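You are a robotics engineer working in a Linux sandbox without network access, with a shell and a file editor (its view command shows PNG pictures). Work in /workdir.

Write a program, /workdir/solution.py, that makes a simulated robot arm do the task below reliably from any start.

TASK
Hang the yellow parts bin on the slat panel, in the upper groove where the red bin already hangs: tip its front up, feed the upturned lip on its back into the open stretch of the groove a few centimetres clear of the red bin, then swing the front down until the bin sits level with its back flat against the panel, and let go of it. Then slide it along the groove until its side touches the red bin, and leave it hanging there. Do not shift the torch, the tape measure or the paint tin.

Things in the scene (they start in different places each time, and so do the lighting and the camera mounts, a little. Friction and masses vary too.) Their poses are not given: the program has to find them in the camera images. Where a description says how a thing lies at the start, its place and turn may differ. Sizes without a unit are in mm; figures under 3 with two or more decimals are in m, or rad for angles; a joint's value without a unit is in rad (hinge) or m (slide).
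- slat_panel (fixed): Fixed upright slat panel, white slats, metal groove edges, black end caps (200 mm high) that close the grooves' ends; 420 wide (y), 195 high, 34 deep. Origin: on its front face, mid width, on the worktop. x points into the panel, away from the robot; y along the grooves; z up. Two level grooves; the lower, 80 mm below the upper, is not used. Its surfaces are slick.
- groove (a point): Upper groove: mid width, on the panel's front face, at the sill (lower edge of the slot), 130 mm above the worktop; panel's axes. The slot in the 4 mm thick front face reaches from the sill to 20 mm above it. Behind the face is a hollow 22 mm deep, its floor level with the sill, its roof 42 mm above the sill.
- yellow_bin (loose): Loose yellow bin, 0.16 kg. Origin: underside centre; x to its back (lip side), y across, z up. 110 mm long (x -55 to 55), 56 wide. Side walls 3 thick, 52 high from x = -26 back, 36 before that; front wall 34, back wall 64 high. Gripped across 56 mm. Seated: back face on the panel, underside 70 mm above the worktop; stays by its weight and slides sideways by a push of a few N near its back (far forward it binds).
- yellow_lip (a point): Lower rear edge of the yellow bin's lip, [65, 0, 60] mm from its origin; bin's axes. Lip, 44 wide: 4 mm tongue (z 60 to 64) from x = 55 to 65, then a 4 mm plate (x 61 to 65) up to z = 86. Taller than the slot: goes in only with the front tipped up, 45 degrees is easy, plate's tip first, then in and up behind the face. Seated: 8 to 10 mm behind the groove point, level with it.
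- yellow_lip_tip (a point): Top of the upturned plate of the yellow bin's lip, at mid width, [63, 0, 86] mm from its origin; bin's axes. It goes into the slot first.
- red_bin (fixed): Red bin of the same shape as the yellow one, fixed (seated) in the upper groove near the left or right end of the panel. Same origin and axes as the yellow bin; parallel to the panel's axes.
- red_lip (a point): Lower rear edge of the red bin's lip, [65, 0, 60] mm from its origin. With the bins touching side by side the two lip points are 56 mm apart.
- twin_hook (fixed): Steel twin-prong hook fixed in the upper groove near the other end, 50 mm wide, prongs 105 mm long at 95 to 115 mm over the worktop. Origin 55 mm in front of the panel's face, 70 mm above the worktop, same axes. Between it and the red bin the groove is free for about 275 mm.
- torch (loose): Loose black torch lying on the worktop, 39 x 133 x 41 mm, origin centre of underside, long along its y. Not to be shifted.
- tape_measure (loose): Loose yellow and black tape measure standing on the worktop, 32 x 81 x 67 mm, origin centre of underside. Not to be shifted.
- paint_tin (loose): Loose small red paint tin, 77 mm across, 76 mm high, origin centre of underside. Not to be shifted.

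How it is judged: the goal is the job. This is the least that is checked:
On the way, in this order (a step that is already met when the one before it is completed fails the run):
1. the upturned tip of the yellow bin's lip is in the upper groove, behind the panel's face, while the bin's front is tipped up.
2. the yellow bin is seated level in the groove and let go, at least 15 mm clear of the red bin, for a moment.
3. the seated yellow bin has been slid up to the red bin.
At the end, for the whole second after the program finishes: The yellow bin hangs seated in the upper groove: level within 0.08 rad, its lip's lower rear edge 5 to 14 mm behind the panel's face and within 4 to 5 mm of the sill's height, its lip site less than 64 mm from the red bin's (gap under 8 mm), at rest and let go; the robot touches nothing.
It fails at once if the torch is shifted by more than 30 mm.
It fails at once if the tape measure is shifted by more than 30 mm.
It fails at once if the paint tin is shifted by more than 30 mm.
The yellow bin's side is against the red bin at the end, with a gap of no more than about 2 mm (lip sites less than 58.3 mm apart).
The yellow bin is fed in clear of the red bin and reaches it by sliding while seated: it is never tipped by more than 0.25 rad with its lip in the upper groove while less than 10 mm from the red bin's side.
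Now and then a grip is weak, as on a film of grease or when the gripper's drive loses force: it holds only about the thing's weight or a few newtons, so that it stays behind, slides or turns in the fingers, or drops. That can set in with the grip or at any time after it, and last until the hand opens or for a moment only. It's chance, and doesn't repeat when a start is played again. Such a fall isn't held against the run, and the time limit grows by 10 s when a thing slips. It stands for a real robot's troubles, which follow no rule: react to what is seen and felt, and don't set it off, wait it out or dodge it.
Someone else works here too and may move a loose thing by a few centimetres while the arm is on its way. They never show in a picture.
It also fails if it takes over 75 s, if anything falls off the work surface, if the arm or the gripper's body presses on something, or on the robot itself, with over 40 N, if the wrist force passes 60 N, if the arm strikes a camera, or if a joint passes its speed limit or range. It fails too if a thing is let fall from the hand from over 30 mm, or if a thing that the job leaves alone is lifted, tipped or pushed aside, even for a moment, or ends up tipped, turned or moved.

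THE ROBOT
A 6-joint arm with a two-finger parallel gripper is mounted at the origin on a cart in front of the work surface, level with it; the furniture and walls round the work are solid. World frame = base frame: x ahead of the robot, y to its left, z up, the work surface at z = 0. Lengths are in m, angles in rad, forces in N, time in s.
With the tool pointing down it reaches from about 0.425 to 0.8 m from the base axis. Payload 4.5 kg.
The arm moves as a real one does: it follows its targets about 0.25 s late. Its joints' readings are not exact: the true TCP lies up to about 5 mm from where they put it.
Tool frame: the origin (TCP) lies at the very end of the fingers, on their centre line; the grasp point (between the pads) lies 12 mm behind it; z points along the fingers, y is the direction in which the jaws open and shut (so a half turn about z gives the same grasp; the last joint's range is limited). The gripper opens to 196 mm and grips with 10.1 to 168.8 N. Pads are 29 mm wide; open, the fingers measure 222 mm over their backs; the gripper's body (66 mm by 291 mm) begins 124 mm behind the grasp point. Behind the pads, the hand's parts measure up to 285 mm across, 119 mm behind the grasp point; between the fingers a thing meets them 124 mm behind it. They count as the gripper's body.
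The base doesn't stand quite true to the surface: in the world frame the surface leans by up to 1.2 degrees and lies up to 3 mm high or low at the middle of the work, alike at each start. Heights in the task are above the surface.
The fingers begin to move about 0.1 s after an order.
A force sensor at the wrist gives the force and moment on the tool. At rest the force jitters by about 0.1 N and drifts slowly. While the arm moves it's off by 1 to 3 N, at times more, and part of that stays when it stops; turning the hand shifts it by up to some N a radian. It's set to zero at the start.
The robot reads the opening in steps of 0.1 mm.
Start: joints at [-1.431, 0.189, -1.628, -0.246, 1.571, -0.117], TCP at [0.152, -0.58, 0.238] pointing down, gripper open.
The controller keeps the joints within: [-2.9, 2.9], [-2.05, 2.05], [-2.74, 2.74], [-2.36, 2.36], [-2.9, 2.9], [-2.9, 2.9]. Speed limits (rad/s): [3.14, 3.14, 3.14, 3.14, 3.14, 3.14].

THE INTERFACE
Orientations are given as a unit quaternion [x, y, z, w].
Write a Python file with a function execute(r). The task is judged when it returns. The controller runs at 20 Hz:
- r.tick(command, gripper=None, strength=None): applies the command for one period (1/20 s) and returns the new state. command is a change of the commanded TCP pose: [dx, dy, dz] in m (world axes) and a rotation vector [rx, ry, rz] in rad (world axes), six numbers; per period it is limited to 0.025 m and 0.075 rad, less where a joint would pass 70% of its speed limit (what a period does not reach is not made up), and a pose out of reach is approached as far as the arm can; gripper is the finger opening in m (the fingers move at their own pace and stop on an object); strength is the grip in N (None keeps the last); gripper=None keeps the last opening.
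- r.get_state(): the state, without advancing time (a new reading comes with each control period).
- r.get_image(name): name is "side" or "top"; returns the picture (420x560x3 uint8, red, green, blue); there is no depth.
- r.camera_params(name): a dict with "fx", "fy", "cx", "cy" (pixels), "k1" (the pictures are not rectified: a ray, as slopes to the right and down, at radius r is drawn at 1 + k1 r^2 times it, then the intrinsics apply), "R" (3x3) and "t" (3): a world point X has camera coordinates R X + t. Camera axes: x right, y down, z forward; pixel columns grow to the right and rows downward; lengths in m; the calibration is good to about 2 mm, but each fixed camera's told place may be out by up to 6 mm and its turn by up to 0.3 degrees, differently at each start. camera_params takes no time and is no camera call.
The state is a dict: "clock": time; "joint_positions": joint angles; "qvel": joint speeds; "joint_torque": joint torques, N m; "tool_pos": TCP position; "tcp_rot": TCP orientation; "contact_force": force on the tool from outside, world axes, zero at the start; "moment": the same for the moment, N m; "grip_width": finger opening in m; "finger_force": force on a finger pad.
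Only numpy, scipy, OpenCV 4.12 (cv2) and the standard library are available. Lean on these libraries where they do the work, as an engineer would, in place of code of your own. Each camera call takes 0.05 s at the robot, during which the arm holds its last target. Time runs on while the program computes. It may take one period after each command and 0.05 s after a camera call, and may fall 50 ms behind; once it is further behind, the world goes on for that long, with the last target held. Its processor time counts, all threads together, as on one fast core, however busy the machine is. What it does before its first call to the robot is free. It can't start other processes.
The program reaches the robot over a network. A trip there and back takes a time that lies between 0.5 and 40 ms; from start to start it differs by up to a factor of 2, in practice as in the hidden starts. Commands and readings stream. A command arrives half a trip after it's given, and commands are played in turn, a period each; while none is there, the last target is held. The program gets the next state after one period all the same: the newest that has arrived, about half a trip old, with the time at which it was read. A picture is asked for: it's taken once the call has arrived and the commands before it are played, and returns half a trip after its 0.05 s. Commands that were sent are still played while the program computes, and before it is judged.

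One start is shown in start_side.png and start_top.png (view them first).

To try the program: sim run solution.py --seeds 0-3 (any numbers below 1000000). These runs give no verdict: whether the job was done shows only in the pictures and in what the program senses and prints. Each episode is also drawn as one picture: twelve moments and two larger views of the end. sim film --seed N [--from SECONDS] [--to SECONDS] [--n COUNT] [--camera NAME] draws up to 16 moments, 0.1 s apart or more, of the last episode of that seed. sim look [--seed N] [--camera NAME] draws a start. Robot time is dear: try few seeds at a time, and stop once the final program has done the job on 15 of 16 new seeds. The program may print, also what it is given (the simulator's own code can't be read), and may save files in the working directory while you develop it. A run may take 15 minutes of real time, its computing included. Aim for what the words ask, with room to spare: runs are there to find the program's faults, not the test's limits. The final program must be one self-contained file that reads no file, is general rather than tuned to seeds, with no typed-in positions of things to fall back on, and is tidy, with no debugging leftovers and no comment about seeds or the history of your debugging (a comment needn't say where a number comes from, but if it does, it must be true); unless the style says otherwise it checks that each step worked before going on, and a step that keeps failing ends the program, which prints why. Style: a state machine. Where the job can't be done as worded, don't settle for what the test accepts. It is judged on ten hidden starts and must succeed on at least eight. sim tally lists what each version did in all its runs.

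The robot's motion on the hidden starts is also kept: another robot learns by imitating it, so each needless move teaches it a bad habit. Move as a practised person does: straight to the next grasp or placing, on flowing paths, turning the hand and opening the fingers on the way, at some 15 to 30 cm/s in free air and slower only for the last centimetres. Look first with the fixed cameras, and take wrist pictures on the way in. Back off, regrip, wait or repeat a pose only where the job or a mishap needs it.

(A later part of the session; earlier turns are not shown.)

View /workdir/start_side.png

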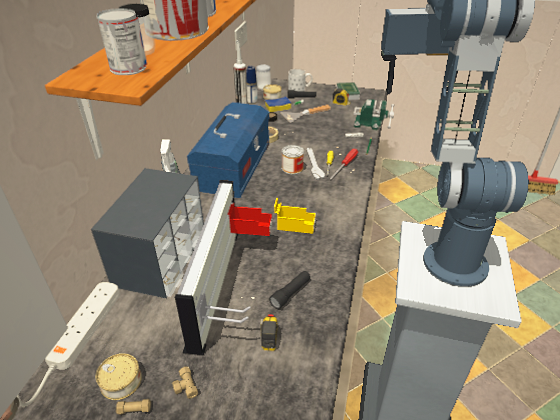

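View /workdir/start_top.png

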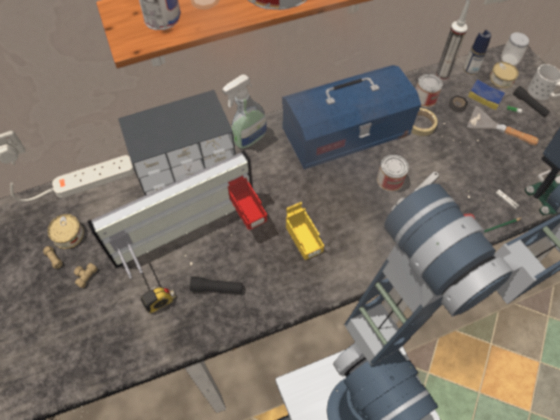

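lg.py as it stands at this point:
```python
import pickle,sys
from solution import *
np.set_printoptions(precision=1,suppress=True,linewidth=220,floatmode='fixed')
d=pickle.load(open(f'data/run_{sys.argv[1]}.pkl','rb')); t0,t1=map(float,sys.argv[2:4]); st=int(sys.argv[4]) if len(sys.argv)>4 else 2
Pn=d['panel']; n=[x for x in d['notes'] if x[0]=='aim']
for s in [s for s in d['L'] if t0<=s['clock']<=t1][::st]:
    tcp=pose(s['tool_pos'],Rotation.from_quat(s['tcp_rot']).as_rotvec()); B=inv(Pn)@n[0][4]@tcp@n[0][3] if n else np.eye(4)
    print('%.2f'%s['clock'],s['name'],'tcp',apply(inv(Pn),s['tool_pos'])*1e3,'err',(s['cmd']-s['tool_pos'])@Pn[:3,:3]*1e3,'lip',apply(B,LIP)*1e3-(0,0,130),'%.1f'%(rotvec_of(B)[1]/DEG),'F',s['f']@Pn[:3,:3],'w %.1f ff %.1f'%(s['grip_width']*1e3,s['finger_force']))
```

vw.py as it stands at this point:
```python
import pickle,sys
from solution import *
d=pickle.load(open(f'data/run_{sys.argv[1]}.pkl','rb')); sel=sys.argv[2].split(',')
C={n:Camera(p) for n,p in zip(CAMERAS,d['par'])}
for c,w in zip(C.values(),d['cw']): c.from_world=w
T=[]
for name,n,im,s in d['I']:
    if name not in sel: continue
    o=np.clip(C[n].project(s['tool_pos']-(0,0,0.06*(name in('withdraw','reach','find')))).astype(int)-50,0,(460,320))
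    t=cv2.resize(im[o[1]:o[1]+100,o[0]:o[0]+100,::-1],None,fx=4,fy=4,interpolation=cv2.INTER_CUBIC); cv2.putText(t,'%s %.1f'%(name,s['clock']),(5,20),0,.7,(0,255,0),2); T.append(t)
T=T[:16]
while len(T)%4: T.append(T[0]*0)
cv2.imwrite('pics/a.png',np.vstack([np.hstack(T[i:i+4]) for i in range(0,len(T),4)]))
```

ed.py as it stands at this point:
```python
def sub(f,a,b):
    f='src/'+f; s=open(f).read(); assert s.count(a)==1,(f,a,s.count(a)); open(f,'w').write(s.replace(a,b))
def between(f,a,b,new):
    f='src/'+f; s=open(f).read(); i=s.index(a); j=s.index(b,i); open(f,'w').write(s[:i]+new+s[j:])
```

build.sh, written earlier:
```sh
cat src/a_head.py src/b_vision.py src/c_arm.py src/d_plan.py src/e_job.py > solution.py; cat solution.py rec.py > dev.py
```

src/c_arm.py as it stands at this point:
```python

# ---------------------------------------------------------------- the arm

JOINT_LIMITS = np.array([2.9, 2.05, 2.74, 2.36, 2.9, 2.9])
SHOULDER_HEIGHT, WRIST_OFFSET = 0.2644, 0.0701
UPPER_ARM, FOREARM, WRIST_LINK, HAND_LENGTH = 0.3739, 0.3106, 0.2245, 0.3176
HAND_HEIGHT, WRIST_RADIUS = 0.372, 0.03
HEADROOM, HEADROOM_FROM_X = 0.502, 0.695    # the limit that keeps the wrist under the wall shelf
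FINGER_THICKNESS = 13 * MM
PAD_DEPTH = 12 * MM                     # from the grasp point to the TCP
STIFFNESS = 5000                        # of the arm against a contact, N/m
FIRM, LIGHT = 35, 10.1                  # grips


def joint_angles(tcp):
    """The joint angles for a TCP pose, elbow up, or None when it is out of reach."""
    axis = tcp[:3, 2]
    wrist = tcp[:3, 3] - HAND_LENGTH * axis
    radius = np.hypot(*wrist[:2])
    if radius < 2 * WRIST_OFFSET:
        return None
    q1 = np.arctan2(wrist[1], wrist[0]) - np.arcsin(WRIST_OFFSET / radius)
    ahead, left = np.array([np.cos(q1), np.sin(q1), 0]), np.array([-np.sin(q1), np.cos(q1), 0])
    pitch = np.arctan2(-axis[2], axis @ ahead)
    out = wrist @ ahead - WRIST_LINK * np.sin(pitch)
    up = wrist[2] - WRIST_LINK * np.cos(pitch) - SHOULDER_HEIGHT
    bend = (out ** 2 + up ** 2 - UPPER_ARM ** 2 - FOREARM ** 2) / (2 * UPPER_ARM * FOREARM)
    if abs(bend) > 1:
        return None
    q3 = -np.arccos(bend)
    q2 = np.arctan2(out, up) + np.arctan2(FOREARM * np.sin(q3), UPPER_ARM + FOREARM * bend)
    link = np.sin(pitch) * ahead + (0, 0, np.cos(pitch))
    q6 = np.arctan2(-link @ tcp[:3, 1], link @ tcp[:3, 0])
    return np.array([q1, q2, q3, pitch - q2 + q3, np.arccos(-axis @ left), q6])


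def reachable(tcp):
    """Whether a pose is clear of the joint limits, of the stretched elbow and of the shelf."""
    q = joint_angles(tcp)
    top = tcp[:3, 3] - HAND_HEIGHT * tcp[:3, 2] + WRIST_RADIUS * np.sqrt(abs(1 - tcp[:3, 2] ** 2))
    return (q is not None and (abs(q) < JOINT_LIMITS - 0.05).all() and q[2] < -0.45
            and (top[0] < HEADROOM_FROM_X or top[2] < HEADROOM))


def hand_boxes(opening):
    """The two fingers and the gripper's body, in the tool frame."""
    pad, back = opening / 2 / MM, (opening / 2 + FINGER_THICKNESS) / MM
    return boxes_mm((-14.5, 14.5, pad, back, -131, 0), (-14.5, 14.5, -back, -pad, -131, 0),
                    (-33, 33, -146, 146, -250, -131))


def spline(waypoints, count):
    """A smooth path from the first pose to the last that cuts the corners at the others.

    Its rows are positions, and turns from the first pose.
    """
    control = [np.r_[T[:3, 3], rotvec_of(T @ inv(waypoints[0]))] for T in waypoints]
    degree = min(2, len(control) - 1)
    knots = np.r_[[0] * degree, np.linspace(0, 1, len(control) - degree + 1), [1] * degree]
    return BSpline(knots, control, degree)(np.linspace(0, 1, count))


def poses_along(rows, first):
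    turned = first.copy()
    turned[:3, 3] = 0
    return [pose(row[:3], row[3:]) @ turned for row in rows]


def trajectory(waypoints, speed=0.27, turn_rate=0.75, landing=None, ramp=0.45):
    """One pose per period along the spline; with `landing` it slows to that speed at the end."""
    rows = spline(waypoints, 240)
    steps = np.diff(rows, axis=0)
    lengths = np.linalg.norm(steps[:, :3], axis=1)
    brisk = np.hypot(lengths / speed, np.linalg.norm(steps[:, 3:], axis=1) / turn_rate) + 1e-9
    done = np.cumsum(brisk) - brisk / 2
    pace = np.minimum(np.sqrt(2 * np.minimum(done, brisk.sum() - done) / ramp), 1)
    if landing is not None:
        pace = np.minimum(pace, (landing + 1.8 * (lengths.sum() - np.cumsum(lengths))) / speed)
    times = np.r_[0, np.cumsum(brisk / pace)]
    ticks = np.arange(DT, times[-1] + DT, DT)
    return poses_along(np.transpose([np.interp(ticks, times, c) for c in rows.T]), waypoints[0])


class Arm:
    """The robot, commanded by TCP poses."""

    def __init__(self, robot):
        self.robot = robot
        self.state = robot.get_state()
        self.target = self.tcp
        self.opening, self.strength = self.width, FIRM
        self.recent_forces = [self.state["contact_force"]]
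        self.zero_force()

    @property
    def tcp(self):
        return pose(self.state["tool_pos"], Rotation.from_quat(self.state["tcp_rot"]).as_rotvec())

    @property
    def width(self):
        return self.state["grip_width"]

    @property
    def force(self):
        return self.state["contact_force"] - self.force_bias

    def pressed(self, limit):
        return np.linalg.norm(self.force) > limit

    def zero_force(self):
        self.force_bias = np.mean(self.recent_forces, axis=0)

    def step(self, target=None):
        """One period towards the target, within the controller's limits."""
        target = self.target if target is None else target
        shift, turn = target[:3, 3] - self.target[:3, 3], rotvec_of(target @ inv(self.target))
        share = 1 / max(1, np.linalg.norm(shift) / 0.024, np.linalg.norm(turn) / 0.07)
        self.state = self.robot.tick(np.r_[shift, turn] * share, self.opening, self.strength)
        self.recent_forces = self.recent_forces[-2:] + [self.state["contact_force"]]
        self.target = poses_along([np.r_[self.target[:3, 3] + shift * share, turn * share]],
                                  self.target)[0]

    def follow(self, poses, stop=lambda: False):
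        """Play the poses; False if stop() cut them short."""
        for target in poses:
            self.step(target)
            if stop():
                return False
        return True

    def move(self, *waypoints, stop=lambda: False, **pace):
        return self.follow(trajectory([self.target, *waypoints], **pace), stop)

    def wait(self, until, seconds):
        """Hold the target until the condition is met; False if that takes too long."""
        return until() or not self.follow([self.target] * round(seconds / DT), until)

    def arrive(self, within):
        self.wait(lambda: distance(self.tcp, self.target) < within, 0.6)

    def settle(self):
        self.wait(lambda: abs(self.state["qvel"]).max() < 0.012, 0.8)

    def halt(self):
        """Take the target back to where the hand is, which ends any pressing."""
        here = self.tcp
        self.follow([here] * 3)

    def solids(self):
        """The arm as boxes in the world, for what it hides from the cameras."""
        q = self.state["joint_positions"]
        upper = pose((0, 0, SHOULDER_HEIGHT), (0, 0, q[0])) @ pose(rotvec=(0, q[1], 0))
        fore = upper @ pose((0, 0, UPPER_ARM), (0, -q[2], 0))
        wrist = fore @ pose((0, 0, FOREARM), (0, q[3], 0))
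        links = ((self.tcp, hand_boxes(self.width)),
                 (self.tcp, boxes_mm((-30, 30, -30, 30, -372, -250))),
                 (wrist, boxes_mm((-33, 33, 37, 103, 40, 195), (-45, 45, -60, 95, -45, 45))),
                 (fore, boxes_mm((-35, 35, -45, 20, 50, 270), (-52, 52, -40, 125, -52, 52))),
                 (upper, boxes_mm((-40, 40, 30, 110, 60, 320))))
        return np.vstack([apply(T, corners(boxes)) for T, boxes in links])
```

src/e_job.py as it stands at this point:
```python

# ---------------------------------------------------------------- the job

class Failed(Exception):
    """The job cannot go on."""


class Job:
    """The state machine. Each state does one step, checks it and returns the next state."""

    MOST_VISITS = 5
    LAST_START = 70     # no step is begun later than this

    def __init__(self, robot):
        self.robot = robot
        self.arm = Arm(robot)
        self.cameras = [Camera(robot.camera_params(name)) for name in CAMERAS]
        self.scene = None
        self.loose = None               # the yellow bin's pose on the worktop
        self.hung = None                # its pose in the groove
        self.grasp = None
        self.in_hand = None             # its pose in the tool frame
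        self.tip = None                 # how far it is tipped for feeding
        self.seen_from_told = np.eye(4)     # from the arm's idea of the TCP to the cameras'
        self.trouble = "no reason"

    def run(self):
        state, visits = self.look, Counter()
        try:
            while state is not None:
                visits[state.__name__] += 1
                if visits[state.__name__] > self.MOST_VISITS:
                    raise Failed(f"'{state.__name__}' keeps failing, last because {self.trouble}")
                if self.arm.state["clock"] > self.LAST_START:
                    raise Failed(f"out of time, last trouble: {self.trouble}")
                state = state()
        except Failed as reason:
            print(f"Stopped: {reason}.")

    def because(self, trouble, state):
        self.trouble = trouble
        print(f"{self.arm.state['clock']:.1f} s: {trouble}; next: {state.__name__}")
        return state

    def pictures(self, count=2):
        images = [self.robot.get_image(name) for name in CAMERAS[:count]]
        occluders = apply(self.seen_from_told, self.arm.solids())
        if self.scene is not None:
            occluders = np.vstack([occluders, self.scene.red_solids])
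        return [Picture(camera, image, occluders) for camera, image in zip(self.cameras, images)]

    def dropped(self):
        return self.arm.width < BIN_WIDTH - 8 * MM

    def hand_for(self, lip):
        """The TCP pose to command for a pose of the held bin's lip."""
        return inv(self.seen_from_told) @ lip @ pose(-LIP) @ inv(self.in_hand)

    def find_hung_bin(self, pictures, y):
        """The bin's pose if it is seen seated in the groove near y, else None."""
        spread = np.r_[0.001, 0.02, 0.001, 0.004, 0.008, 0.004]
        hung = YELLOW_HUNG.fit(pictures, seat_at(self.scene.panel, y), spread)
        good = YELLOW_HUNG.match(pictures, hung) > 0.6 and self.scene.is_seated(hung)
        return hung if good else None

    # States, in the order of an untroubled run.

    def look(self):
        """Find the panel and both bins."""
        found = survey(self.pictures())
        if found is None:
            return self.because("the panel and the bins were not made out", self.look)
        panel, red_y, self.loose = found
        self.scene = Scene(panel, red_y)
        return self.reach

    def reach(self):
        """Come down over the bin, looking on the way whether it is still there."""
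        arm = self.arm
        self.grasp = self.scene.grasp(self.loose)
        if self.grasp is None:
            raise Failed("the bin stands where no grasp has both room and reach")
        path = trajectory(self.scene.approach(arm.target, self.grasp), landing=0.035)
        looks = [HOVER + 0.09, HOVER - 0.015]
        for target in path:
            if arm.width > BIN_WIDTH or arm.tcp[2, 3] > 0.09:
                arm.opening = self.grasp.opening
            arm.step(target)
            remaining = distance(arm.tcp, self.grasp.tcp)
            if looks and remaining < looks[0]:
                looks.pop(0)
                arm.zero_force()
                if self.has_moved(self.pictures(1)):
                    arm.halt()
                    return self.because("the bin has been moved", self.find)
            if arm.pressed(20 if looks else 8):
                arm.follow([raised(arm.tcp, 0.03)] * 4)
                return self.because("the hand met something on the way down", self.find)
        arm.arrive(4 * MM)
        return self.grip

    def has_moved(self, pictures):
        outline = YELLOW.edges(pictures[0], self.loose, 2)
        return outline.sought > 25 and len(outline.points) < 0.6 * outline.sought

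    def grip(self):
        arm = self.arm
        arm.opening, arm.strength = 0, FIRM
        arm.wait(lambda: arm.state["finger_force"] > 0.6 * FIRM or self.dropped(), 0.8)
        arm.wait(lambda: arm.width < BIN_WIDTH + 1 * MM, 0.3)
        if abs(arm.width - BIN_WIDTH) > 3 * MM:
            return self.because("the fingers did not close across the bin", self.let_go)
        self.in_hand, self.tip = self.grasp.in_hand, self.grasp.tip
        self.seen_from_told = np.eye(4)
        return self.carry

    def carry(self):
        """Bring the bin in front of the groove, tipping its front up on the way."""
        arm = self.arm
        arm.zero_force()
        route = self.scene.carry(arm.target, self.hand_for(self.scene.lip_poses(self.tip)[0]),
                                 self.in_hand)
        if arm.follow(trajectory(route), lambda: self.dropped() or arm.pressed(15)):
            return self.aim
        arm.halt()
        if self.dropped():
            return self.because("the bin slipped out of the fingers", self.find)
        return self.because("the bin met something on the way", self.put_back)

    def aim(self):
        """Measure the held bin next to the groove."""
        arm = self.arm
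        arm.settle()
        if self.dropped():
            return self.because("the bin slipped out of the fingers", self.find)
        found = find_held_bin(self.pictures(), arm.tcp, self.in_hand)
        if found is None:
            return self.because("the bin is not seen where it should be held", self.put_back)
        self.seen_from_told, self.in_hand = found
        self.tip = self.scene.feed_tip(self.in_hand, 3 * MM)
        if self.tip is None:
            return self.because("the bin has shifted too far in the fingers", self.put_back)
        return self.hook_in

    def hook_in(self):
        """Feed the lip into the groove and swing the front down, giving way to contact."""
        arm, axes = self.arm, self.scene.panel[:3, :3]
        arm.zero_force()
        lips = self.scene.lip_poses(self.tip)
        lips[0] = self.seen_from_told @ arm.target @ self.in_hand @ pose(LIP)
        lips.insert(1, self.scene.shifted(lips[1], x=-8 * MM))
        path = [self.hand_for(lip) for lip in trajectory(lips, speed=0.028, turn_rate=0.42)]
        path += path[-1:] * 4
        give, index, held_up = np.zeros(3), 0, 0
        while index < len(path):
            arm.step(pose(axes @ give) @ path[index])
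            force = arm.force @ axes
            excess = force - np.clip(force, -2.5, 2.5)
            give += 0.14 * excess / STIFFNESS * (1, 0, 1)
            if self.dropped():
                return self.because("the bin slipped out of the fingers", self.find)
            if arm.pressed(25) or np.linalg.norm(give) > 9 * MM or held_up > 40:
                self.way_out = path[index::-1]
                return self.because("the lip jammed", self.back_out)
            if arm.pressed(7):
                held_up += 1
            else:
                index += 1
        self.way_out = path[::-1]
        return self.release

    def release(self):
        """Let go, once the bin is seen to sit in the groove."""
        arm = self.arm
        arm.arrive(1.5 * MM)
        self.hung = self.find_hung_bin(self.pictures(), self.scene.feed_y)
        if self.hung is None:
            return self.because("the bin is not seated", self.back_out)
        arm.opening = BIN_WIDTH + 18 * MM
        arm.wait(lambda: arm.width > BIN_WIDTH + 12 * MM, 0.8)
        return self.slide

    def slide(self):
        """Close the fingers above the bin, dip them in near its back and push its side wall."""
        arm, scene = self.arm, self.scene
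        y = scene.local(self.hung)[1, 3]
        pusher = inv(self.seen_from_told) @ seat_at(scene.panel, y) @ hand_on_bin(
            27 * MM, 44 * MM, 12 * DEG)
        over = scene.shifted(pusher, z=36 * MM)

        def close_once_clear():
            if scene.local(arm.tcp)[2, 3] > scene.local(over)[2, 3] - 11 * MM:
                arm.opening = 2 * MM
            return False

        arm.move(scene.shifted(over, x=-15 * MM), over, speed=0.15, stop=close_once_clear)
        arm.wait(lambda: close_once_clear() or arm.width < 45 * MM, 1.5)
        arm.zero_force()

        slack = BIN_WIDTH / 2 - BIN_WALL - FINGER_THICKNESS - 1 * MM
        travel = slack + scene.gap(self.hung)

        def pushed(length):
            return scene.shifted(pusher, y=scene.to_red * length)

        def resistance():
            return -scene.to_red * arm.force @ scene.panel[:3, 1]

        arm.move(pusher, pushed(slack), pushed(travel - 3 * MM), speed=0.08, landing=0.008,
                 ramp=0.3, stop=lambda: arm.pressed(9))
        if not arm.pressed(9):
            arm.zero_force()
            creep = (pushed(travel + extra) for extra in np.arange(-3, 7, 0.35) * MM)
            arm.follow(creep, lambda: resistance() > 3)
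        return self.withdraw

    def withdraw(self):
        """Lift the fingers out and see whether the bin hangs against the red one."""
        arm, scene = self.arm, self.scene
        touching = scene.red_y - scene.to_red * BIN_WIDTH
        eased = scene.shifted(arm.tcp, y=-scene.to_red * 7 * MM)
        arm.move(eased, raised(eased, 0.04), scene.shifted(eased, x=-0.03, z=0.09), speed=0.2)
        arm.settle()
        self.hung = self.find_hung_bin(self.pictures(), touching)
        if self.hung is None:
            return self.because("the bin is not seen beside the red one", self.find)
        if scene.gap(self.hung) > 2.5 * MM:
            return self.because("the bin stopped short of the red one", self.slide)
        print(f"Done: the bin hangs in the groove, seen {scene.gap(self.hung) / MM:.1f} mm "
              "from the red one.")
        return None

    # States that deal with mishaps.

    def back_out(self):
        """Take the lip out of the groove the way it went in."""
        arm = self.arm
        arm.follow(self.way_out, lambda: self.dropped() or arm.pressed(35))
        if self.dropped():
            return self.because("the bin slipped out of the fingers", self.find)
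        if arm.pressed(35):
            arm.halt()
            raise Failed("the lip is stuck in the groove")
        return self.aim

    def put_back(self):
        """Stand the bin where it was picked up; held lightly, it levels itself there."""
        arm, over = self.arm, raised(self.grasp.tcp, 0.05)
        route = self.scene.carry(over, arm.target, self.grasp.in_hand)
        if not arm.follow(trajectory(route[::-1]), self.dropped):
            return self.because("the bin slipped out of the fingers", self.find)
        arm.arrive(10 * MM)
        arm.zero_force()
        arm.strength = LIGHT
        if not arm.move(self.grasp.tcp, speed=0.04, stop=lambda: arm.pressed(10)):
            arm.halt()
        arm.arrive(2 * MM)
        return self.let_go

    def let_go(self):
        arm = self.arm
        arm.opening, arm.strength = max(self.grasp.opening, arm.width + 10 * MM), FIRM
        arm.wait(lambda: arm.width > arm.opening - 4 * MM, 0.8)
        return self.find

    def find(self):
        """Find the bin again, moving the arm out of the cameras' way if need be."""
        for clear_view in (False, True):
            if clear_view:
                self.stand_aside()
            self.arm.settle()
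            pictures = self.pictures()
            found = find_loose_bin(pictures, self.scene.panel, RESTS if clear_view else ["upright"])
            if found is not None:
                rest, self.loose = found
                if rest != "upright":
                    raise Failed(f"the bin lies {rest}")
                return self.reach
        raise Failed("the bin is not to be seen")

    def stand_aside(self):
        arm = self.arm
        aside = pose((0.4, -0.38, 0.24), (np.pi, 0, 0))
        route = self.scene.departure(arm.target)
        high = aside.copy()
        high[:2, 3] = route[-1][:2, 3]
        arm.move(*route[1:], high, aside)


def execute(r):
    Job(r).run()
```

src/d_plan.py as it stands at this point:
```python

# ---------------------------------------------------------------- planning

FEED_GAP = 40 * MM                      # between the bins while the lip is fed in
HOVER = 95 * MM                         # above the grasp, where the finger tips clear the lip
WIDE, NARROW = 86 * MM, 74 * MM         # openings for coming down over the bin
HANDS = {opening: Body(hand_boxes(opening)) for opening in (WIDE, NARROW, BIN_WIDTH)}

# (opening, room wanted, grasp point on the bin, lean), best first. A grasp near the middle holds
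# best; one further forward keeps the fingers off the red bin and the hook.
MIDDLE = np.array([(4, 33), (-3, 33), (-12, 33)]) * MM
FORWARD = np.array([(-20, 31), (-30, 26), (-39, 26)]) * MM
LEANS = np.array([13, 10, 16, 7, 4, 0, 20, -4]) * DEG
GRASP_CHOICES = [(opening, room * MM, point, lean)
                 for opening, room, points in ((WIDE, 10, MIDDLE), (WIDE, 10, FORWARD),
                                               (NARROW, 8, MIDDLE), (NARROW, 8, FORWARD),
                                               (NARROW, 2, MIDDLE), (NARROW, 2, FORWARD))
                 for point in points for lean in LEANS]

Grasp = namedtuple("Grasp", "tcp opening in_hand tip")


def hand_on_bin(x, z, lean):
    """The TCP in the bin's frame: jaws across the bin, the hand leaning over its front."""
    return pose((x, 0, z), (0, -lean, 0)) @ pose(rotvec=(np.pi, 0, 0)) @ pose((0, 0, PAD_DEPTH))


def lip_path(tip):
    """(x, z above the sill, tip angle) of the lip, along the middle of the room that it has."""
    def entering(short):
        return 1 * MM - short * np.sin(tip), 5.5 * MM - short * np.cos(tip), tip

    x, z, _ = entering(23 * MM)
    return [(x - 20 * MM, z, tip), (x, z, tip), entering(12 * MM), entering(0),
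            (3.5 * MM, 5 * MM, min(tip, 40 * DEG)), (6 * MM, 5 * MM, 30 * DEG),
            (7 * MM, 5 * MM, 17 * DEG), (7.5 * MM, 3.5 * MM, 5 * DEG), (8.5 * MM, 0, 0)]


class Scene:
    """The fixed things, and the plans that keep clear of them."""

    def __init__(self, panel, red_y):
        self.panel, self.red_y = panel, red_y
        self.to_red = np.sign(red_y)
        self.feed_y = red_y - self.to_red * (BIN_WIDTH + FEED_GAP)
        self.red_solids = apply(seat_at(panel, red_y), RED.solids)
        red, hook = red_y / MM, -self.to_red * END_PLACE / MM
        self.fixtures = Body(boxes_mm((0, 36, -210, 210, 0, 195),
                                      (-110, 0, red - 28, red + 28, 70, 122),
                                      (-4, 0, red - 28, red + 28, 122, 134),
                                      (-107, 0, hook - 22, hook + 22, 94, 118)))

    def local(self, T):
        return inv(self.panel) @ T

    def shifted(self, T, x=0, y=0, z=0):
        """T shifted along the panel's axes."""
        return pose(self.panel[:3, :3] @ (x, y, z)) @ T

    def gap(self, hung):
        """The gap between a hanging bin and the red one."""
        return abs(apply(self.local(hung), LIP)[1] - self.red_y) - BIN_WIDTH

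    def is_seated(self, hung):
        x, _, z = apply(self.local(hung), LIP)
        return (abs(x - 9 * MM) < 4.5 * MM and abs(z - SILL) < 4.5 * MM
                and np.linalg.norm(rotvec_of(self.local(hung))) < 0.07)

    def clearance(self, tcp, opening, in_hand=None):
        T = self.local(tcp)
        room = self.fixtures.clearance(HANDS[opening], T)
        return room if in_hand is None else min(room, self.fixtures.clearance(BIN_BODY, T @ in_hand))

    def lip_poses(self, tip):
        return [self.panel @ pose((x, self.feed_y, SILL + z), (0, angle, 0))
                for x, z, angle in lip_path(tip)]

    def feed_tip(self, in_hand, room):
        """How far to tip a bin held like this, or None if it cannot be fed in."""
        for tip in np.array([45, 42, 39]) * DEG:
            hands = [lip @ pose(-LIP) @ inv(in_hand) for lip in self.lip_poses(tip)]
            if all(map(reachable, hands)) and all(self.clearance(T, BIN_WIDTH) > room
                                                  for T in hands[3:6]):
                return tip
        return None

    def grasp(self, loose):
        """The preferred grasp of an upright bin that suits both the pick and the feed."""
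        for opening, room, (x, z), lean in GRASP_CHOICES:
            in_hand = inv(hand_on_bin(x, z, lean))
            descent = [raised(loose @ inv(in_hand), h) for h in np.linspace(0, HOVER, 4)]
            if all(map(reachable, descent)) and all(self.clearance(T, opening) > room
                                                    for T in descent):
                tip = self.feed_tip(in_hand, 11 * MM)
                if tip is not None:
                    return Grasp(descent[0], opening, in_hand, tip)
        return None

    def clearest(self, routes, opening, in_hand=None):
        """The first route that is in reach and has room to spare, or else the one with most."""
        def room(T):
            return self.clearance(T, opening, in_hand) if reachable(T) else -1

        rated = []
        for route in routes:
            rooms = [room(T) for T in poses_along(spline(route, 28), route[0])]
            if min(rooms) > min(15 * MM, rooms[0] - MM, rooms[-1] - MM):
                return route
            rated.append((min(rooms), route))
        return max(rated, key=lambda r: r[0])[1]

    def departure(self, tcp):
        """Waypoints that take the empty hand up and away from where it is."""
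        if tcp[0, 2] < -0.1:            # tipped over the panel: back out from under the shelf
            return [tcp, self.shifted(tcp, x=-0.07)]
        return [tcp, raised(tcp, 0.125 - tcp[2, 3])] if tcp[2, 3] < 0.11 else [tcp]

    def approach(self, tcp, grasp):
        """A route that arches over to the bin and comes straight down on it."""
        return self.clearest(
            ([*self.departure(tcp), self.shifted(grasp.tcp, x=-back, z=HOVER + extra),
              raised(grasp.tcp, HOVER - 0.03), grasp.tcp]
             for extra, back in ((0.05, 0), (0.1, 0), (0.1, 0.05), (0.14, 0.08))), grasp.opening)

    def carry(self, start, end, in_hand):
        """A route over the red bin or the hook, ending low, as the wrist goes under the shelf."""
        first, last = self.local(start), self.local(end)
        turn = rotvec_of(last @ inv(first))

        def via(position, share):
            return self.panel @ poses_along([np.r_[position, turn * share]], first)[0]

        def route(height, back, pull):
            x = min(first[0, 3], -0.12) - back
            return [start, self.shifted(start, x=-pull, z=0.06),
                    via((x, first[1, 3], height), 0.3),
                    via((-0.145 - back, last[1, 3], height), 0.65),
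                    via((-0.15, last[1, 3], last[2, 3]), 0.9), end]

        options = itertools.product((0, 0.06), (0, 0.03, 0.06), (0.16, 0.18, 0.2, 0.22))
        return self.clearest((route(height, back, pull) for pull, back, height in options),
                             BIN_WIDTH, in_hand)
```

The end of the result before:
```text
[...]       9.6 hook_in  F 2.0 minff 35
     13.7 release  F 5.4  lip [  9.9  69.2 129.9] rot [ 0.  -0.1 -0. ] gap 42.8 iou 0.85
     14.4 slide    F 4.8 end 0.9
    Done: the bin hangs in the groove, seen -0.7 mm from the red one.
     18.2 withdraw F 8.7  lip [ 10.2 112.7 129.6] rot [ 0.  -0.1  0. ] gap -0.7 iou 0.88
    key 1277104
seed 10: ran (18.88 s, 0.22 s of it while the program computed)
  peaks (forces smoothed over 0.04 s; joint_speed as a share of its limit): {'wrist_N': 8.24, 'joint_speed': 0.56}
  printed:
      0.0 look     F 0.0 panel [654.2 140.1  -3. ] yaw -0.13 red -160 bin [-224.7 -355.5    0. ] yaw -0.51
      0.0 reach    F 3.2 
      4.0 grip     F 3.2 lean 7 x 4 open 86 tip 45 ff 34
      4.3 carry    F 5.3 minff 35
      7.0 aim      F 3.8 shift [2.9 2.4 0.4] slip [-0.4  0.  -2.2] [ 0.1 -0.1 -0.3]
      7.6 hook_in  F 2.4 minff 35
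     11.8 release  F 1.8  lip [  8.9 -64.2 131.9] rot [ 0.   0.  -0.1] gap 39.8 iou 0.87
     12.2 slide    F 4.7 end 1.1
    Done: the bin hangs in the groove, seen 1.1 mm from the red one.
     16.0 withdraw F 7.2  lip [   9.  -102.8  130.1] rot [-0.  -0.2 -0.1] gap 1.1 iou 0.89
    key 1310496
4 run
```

```bash
cd /workdir; python3 lg.py 1308117 11 16.6 3; python3 vw.py 1308117 aim,put_back,find,reach; sim film --seed 8 --from 11.5 --to 16 --n 6 --camera side
```

View /workdir/pics/a.png

```text
11.00 hook_in tcp [-102.3   67.0  125.8] err [3.4 3.8 5.0] lip [-31.4  57.5 -12.7] 44.6 F [-0.1  0.2  0.2] w 55.8 ff 35.0
11.15 hook_in tcp [-100.3   69.0  124.8] err [4.6 4.2 4.7] lip [-29.5  59.5 -13.8] 44.7 F [-0.2  0.5 -0.3] w 55.8 ff 35.0
11.30 hook_in tcp [-97.6  71.2 123.6] err [5.5 3.8 4.8] lip [-26.8  61.9 -15.1] 44.8 F [0.1 0.3 0.3] w 55.8 ff 35.0
11.45 hook_in tcp [-94.4  73.4 122.5] err [6.4 2.1 6.0] lip [-23.6  64.1 -16.3] 44.9 F [-0.3  0.4 -0.4] w 55.8 ff 35.0
11.60 hook_in tcp [-90.8  74.7 121.8] err [6.5 0.8 8.4] lip [-20.0  65.5 -17.0] 44.9 F [0.3 0.3 0.1] w 55.8 ff 35.0
11.75 hook_in tcp [-87.0  75.4 122.5] err [ 5.8  0.1 10.5] lip [-16.2  66.2 -16.3] 44.9 F [0.2 0.2 0.0] w 55.8 ff 35.0
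11.90 hook_in tcp [-84.1  75.9 124.5] err [ 5.9 -0.4 11.5] lip [-13.3  66.8 -14.4] 45.0 F [-5.0 -0.2  2.6] w 55.8 ff 35.0
12.05 hook_in tcp [-81.3  76.1 127.1] err [ 4.8 -0.6 10.9] lip [-10.6  67.0 -11.9] 45.0 F [-6.8 -0.4  3.2] w 55.8 ff 35.0
12.20 hook_in tcp [-78.8  76.2 129.6] err [ 1.9 -0.7  8.5] lip [-8.0 67.1 -9.3] 45.0 F [-6.6  0.2  3.8] w 55.8 ff 35.0
12.35 hook_in tcp [-77.7  76.3 130.8] err [ 2.4 -0.8  9.4] lip [-6.9 67.1 -8.1] 45.0 F [-4.4  0.5  2.8] w 55.8 ff 35.0
12.50 hook_in tcp [-76.3  76.1 132.1] err [ 4.0 -0.6 10.5] lip [-5.6 66.9 -6.8] 45.0 F [-3.5  0.1  2.0] w 55.8 ff 35.0
12.65 hook_in tcp [-74.2  75.7 133.9] err [ 4.2 -0.2  7.4] lip [-3.4 66.5 -4.7] 44.8 F [-4.4  0.2  4.5] w 55.8 ff 35.0
12.80 hook_in tcp [-73.1  75.5 133.7] err [ 3.0 -0.0  6.4] lip [-2.2 66.3 -4.0] 43.9 F [-14.6  -0.1   8.3] w 55.8 ff 35.0
12.95 hook_in tcp [-72.1  75.4 133.1] err [1.0 0.0 7.5] lip [-1.0 66.3 -2.9] 42.5 F [-15.2   0.3   7.6] w 55.8 ff 35.0
13.10 hook_in tcp [-71.7  75.3 133.0] err [-0.4  0.1  8.0] lip [-0.5 66.2 -2.2] 41.8 F [-9.6  0.8  4.5] w 55.8 ff 35.0
13.25 hook_in tcp [-71.3  75.1 133.2] err [-0.8  0.4  6.4] lip [-0.1 65.9 -1.5] 41.5 F [-3.4  0.8  1.5] w 55.8 ff 35.0
13.40 hook_in tcp [-71.2  74.8 132.8] err [0.1 0.7 2.6] lip [ 0.0 65.5 -1.2] 40.8 F [-1.3  0.1  0.4] w 55.8 ff 35.0
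13.55 hook_in tcp [-71.1  74.8 130.2] err [1.0 0.7 0.9] lip [ 0.2 65.6 -1.2] 38.8 F [-5.3 -1.6  3.2] w 55.8 ff 35.0
13.70 hook_in tcp [-71.1  74.8 126.4] err [0.8 0.7 3.5] lip [ 0.3 65.6 -1.6] 35.8 F [-13.4  -2.4   7.3] w 55.8 ff 35.0
13.85 hook_in tcp [-71.0  74.8 123.7] err [-0.1  0.7  6.6] lip [ 0.2 65.7 -1.5] 33.5 F [-10.1  -1.7   4.9] w 55.8 ff 35.0
14.00 hook_in tcp [-70.4  75.0 123.2] err [-0.8  0.5  5.7] lip [ 0.8 65.8 -0.6] 32.4 F [0.4 0.4 0.5] w 55.8 ff 35.0
14.15 hook_in tcp [-70.3  75.0 122.6] err [0.2 0.5 2.0] lip [ 0.8 65.8 -0.1] 31.5 F [-0.2 -0.2  0.0] w 55.8 ff 35.0
14.30 hook_in tcp [-69.6  75.1 119.8] err [0.8 0.4 0.5] lip [ 1.1 65.9 -0.2] 29.2 F [0.7 0.4 0.8] w 55.8 ff 35.0
14.45 hook_in tcp [-68.4  75.2 116.0] err [1.0 0.3 0.1] lip [ 1.6 66.0 -0.3] 26.1 F [0.6 0.3 1.0] w 55.8 ff 35.0
14.60 hook_in tcp [-67.1  75.2 111.8] err [1.3 0.3 0.0] lip [ 2.0 66.1 -0.4] 22.7 F [0.2 0.5 1.0] w 55.8 ff 35.0
14.75 hook_in tcp [-65.6  75.3 107.5] err [1.7 0.2 0.1] lip [ 2.4 66.1 -0.6] 19.1 F [0.1 0.4 0.3] w 55.8 ff 35.0
14.90 hook_in tcp [-63.8  75.3 103.1] err [2.0 0.2 0.1] lip [ 2.6 66.1 -1.0] 15.5 F [-1.0 -0.3  0.4] w 55.8 ff 35.0
15.05 hook_in tcp [-61.3  75.3  99.1] err [ 1.9  0.2 -0.5] lip [ 3.3 66.1 -1.0] 11.9 F [ 5.4  0.9 -0.7] w 55.8 ff 35.0
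15.20 hook_in tcp [-58.3  75.2  95.3] err [0.3 0.2 1.7] lip [ 4.3 66.1 -0.9] 8.2 F [10.1  1.9 -2.9] w 55.8 ff 35.0
15.35 hook_in tcp [-56.6  75.2  93.4] err [-0.8  0.3  3.6] lip [ 4.5 66.0 -0.1] 5.7 F [10.0  2.5 -1.7] w 55.8 ff 35.0
15.50 hook_in tcp [-55.9  75.2  92.6] err [-0.9  0.3  4.3] lip [ 4.6 65.9  0.1] 4.7 F [10.7  2.1 -2.0] w 55.8 ff 35.0
15.65 hook_in tcp [-55.5  75.2  92.2] err [-0.7  0.3  4.8] lip [ 4.8 66.0 -0.0] 4.4 F [ 7.5  1.6 -1.1] w 55.8 ff 35.0
15.80 hook_in tcp [-55.2  75.2  91.9] err [0.8 0.3 2.2] lip [ 5.0 66.0 -0.2] 4.3 F [2.7 0.4 1.7] w 55.8 ff 35.0
15.95 hook_in tcp [-54.1  75.3  90.4] err [1.4 0.2 0.9] lip [ 5.6 66.1 -0.9] 3.5 F [-1.2 -0.8  6.8] w 55.8 ff 35.0
16.10 hook_in tcp [-52.0  75.6  88.5] err [-0.4 -0.1  2.7] lip [ 6.5 66.3 -1.1] 1.8 F [-3.7  0.1  9.9] w 55.8 ff 35.0
16.25 hook_in tcp [-51.0  75.6  87.4] err [-1.5 -0.1  4.5] lip [ 6.8 66.4 -1.2] 0.7 F [-3.5 -0.5 11.3] w 55.8 ff 35.0
16.40 back_out tcp [-50.8  75.6  87.1] err [ 1.6 -0.1  1.5] lip [ 6.7 66.4 -1.0] 0.3 F [-0.0  0.3  7.6] w 55.8 ff 35.0
16.55 back_out tcp [-50.1  75.7  86.2] err [-0.3 -0.2  4.8] lip [ 7.2 66.5 -1.9] 0.2 F [-2.8 -0.9 11.5] w 55.8 ff 35.0
picture: /workdir/pics/part_0_8.png
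```

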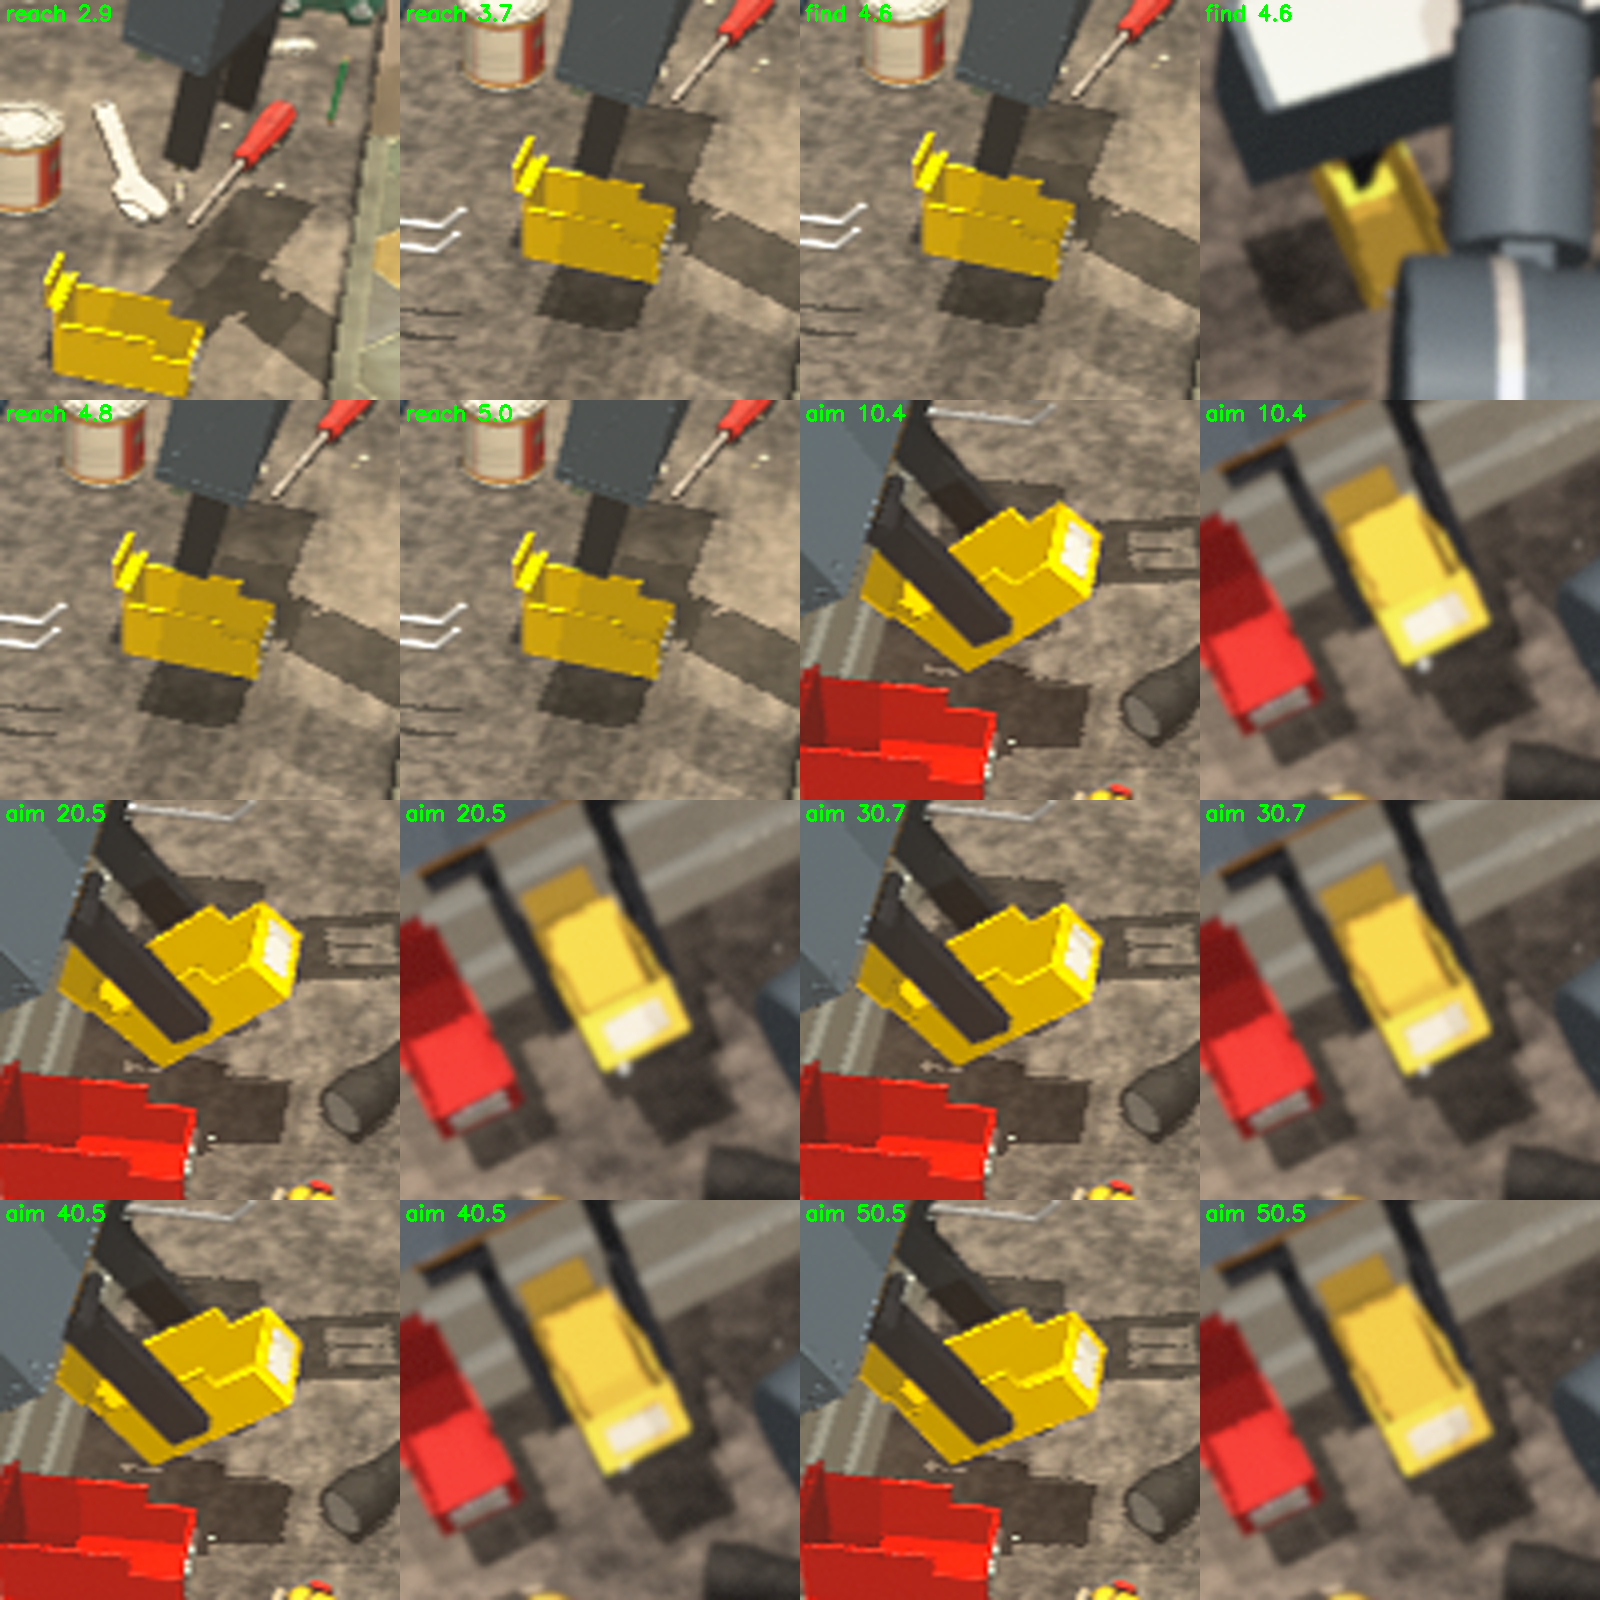

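```bash
cd /workdir; python3 - <<'E'
from ed import *
sub('c_arm.py','''        share = 1 / max(1, np.linalg.norm(shift) / 0.024, np.linalg.norm(turn) / 0.07)
''','''        now, then = joint_angles(self.target), joint_angles(target)
        swing = 0 if now is None or then is None else abs(then - now).max()
        share = 1 / max(1, np.linalg.norm(shift) / 0.024, np.linalg.norm(turn) / 0.07, swing / 0.09)
''')
sub('c_arm.py','''    def halt(self):''','''    def refresh(self):
        self.state = self.robot.get_state()

    def resync(self):
        """At rest and free, take the hand's pose for the target, as a command may have been cut."""
        self.refresh()
        self.target = self.tcp

    def halt(self):''')
sub('c_arm.py','''        self.follow([here] * 3)''','''        self.follow([here] * 4)''')
sub('e_job.py','''        occluders = apply(self.seen''','''        self.arm.refresh()
        occluders = apply(self.seen''')
sub('e_job.py','''        arm.zero_force()
        lips = self''','''        arm.resync()
        arm.zero_force()
        lips = self''')
sub('e_job.py','held_up > 40','held_up > 60')
sub('e_job.py','''            pictures = self.pictures()
            found = find_loose''','''            pictures = self.pictures()
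            self.arm.resync()
            found = find_loose''')
between('e_job.py','        looks = [HOVER','            if arm.pressed(20','''        looks = [d for d in (0.17, 0.1) if d < distance(arm.tcp, self.grasp.tcp) - 0.02]
        arm.zero_force()
        for target in path:
            if arm.width > BIN_WIDTH or arm.tcp[2, 3] > 0.09:
                arm.opening = self.grasp.opening
            arm.step(target)
            if looks and distance(arm.tcp, self.grasp.tcp) < looks[0]:
                looks.pop(0)
                arm.zero_force()
                side, = self.pictures(1)
                if self.has_moved(side):
                    found = find_loose_bin([side], self.scene.panel, ["upright"])
                    if found is None:
                        return self.because("the bin is no longer where it was", self.find)
                    self.loose = found[1]
                    return self.because("the bin has been moved", self.reach)
''')
between('e_job.py','    def has_moved','    def grip(','')
sub('e_job.py','    def find_hung_bin','''    def has_moved(self, picture):
        """Whether the picture shows the loose bin shifted or turned."""
        outline = YELLOW.edges(picture, self.loose, 2)
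        return outline.sought > 40 and (
            len(outline.points) < 0.6 * outline.sought
            or distance(YELLOW.slid_onto(picture, self.loose), self.loose) > 8 * MM)

    def find_hung_bin''')
sub('d_plan.py','''        return self.clearest(
            ([*self.departure(tcp), self.shifted(grasp.tcp, x=-back, z=HOVER + extra),
              raised(grasp.tcp, HOVER - 0.03), grasp.tcp]
             for extra, back in ((0.05, 0), (0.1, 0), (0.1, 0.05), (0.14, 0.08))), grasp.opening)
''','''        descent = [raised(grasp.tcp, HOVER - 0.03), grasp.tcp]
        routes = [[*self.departure(tcp), self.shifted(grasp.tcp, x=-back, z=HOVER + extra), *descent]
                  for extra, back in ((0.05, 0), (0.1, 0), (0.1, 0.05), (0.14, 0.08))]
        *aside, above = tcp[:3, 3] - grasp.tcp[:3, 3]
        if np.hypot(*aside) < 0.1 and above > HOVER - 0.035:
            routes.insert(0, [tcp, raised(grasp.tcp, np.clip(above, HOVER - 0.02, HOVER + 0.03)),
                              raised(grasp.tcp, 0.045), grasp.tcp])
        return self.clearest(routes, grasp.opening)
''')
E
sh build.sh; cat > f.sh <<'E'
sim run ${2:-dev.py} --seeds $1 | grep -v -e drawn -e printed: | sed 's/peaks (forces.*limit): //' | cut -c1-210
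E
sh f.sh 8; sh f.sh 11-17
```

```text
seed 8: ran (25.04 s, 0.54 s of it while the program computed)
  {'wrist_N': 13.29, 'joint_speed': 0.56}; upsets: ['yellow_bin was moved 16 mm at 3.0 s']
      0.0 look     F 0.0 panel [601.9 192.1  -1. ] yaw 0.10 red 162 bin [-209.5 -296.6    0. ] yaw -0.17
    3.1 s: the bin has been moved; next: reach
      0.1 reach    F 4.3 
    3.9 s: the bin has been moved; next: reach
      3.1 reach    F 3.6 
      3.9 reach    F 3.6 
      5.9 grip     F 2.6 lean 10 x 4 open 86 tip 45 ff 35
    7.0 s: the bin slipped out of the fingers; next: find
      6.2 carry    F 3.4 minff 0
      7.0 find     F 3.4 
      7.9 reach    F 4.2 
     10.0 grip     F 3.1 lean 10 x 4 open 86 tip 45 ff 35
     10.3 carry    F 7.2 minff 35
     13.1 aim      F 6.4 shift [ 2.8 -8.8  0.4] slip [-2.   0.  -2.6] [ 0.  -0.4 -0.4]
     13.9 hook_in  F 2.4 minff 35
     18.1 release  F 3.3  lip [ 10.  67. 131.] rot [0.  0.1 0. ] gap 39.2 iou 0.86
     18.5 slide    F 7.1 end 1.2
    Done: the bin hangs in the groove, seen 0.1 mm from the red one.
     22.1 withdraw F12.0  lip [ 10.1 106.1 129.3] rot [ 0.  -0.1  0. ] gap 0.1 iou 0.89
    key 1308117
1 run
seed 11: ran (20.12 s, 0.23 s of it while the program computed)
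  {'wrist_N': 16.54, 'joint_speed': 0.45}
      0.0 look     F 0.0 panel [620.8 164.7  -2. ] yaw -0.17 red 170 bin [ -60.7 -303.2    0. ] yaw 0.46
      0.1 reach    F 4.3 
      5.1 grip     F 3.1 lean 13 x 4 open 86 tip 45 ff 35
      5.4 carry    F 4.9 minff 35
      8.4 aim      F 5.3 shift [ 4.8 -1.7  0.6] slip [-4.3  0.   0.2] [ 0.1 -0.6 -0. ]
      9.2 hook_in  F 2.7 minff 35
     13.1 release  F 3.1  lip [  9.3  73.9 131.1] rot [-0.   0.2 -0. ] gap 39.8 iou 0.86
     13.5 slide    F 7.1 end 1.1
    Done: the bin hangs in the groove, seen 0.8 mm from the red one.
     17.2 withdraw F16.5  lip [  9.8 112.9 128.7] rot [-0.  -0.1  0. ] gap 0.8 iou 0.87
    key 1287957
seed 12: ran (19.22 s, 0.42 s of it while the program computed)
  {'wrist_N': 7.37, 'joint_speed': 0.56}
      0.0 look     F 0.0 panel [579.5 128.2  -3.5] yaw -0.11 red -162 bin [-148.  -394.5   -0. ] yaw 0.02
      0.1 reach    F 3.5 
      4.4 grip     F 3.7 lean 13 x 4 open 86 tip 45 ff 33
      4.7 carry    F 5.0 minff 35
      7.4 aim      F 3.5 shift [ 3.8 -2.2 -0.5] slip [-4.1 -0.   0.2] [ 0.  -0.5 -0.2]
      8.2 hook_in  F 3.6 minff 35
     12.2 release  F 1.5  lip [  9.2 -66.3 131.1] rot [ 0.   0.1 -0.1] gap 39.4 iou 0.87
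     12.6 slide    F 3.6 end 1.8
    Done: the bin hangs in the groove, seen 1.3 mm from the red one.
     16.2 withdraw F 6.5  lip [   9.2 -104.4  129.6] rot [-0.1 -0.2 -0.1] gap 1.3 iou 0.90
    key 1291607
seed 13: ran (19.36 s, 0.28 s of it while the program computed)
  {'wrist_N': 7.27, 'joint_speed': 0.57}; upsets: ['yellow_bin was moved 32 mm at 2.5 s']
      0.0 look     F 0.0 panel [652.2 187.9  -1. ] yaw -0.09 red -160 bin [-150.8 -296.     0. ] yaw -0.14
    3.1 s: the bin has been moved; next: reach
      0.1 reach    F 3.4 
      3.1 reach    F 3.0 
      4.8 grip     F 4.5 lean 13 x 4 open 86 tip 45 ff 33
      5.1 carry    F 5.2 minff 35
      7.7 aim      F 5.0 shift [ 3.4 -0.7  4. ] slip [-4.8 -0.  -4.2] [ 0.2  0.5 -0.2]
      8.4 hook_in  F 4.2 minff 35
     12.6 release  F 9.5  lip [  9.  -64.8 131.9] rot [ 0.   0.1 -0.2] gap 39.3 iou 0.85
     12.9 slide    F 3.8 end 2.2
    Done: the bin hangs in the groove, seen 1.6 mm from the red one.
     16.5 withdraw F 6.2  lip [   8.6 -102.5  130.7] rot [-0.  -0.2 -0.1] gap 1.6 iou 0.89
    key 1277347
seed 14: ran (19.34 s, 0.37 s of it while the program computed)
  {'wrist_N': 12.03, 'joint_speed': 0.55}
      0.0 look     F 0.0 panel [630.9 183.4  -0.5] yaw 0.14 red 164 bin [-236.1 -235.3    0. ] yaw -0.47
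      0.1 reach    F 3.5 
      4.6 grip     F 2.3 lean 7 x 4 open 86 tip 42 ff 35
      4.9 carry    F 4.2 minff 35
      7.5 aim      F 3.0 shift [4.7 2.8 1.5] slip [-7.  -0.  -0.9] [-0.  -0.3 -0. ]
      8.3 hook_in  F 1.6 minff 35
     12.3 release  F 1.6  lip [  9.8  67.7 131. ] rot [ 0.  0. -0.] gap 40.6 iou 0.88
     12.7 slide    F 6.8 end 0.9
    Done: the bin hangs in the groove, seen 0.5 mm from the red one.
     16.4 withdraw F10.5  lip [ 10.4 107.8 129.1] rot [ 0.  -0.1  0. ] gap 0.5 iou 0.88
    key 1304338
seed 15: ran (19.2 s, 0.23 s of it while the program computed)
  {'wrist_N': 12.72, 'joint_speed': 0.56}
      0.0 look     F 0.0 panel [607.6  73.5  -2.2] yaw -0.16 red 161 bin [-121.6 -313.9    0. ] yaw -0.00
      0.1 reach    F 3.5 
      4.3 grip     F 5.9 lean 13 x 4 open 86 tip 45 ff 33
      4.6 carry    F 5.2 minff 35
      7.5 aim      F 3.8 shift [ 2.6  0.  -1.4] slip [-3.1  0.   1.4] [ 0.  -0.1 -0.1]
      8.3 hook_in  F 1.6 minff 35
     12.2 release  F 2.8  lip [  9.4  65.1 131. ] rot [ 0.   0.2 -0. ] gap 39.5 iou 0.85
     12.6 slide    F 6.3 end 1.1
    Done: the bin hangs in the groove, seen 0.6 mm from the red one.
     16.3 withdraw F11.5  lip [ 10.  104.  128.9] rot [-0.  -0.1  0. ] gap 0.6 iou 0.86
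    key 1290924
seed 16: ran (20.1 s, 0.3 s of it while the program computed)
  {'wrist_N': 7.21, 'joint_speed': 0.4}; upsets: ['yellow_bin was moved 20 mm at 2.7 s']
      0.0 look     F 0.0 panel [643.9 214.4  -1.8] yaw -0.05 red -162 bin [ -79.3 -397.7   -0. ] yaw 0.33
    3.4 s: the bin has been moved; next: reach
      0.1 reach    F 5.0 
      3.4 reach    F 3.2 
      5.2 grip     F 2.8 lean 13 x 4 open 86 tip 45 ff 34
      5.5 carry    F 6.3 minff 35
      8.4 aim      F 5.2 shift [ 4.5 -5.8  2.6] slip [-2.5 -0.  -3.8] [ 0.1 -0.  -0.1]
      9.2 hook_in  F 2.5 minff 35
     13.2 release  F 3.8  lip [  9.4 -67.2 131.1] rot [ 0.   0.1 -0.1] gap 38.8 iou 0.87
     13.6 slide    F 4.2 end 1.8
    Done: the bin hangs in the groove, seen 1.4 mm from the red one.
     17.2 withdraw F 6.6  lip [   8.9 -104.5  130.1] rot [-0.1 -0.2 -0.1] gap 1.4 iou 0.90
    key 1307761
seed 17: ran (19.87 s, 0.2 s of it while the program computed)
  {'wrist_N': 12.87, 'joint_speed': 0.53}
      0.0 look     F 0.0 panel [646.9 130.5  -1.6] yaw -0.05 red 162 bin [-142.6 -307.8   -0. ] yaw 0.08
      0.1 reach    F 3.1 
      4.7 grip     F 6.1 lean 13 x 4 open 86 tip 45 ff 33
      5.0 carry    F 5.3 minff 35
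      7.8 aim      F 5.0 shift [ 0.2 -2.7  1.2] slip [-1.2 -0.  -1.9] [ 0.2 -0.4 -0.3]
      8.6 hook_in  F 2.1 minff 35
     12.6 release  F 1.7  lip [  9.7  64.1 130.5] rot [ 0.   0.1 -0.1] gap 41.9 iou 0.85
     13.0 slide    F 6.8 end -0.6
    Done: the bin hangs in the groove, seen -0.3 mm from the red one.
     17.0 withdraw F10.8  lip [ 10.  106.4 129.7] rot [-0. -0. -0.] gap -0.3 iou 0.88
    key 1296736
7 run
```

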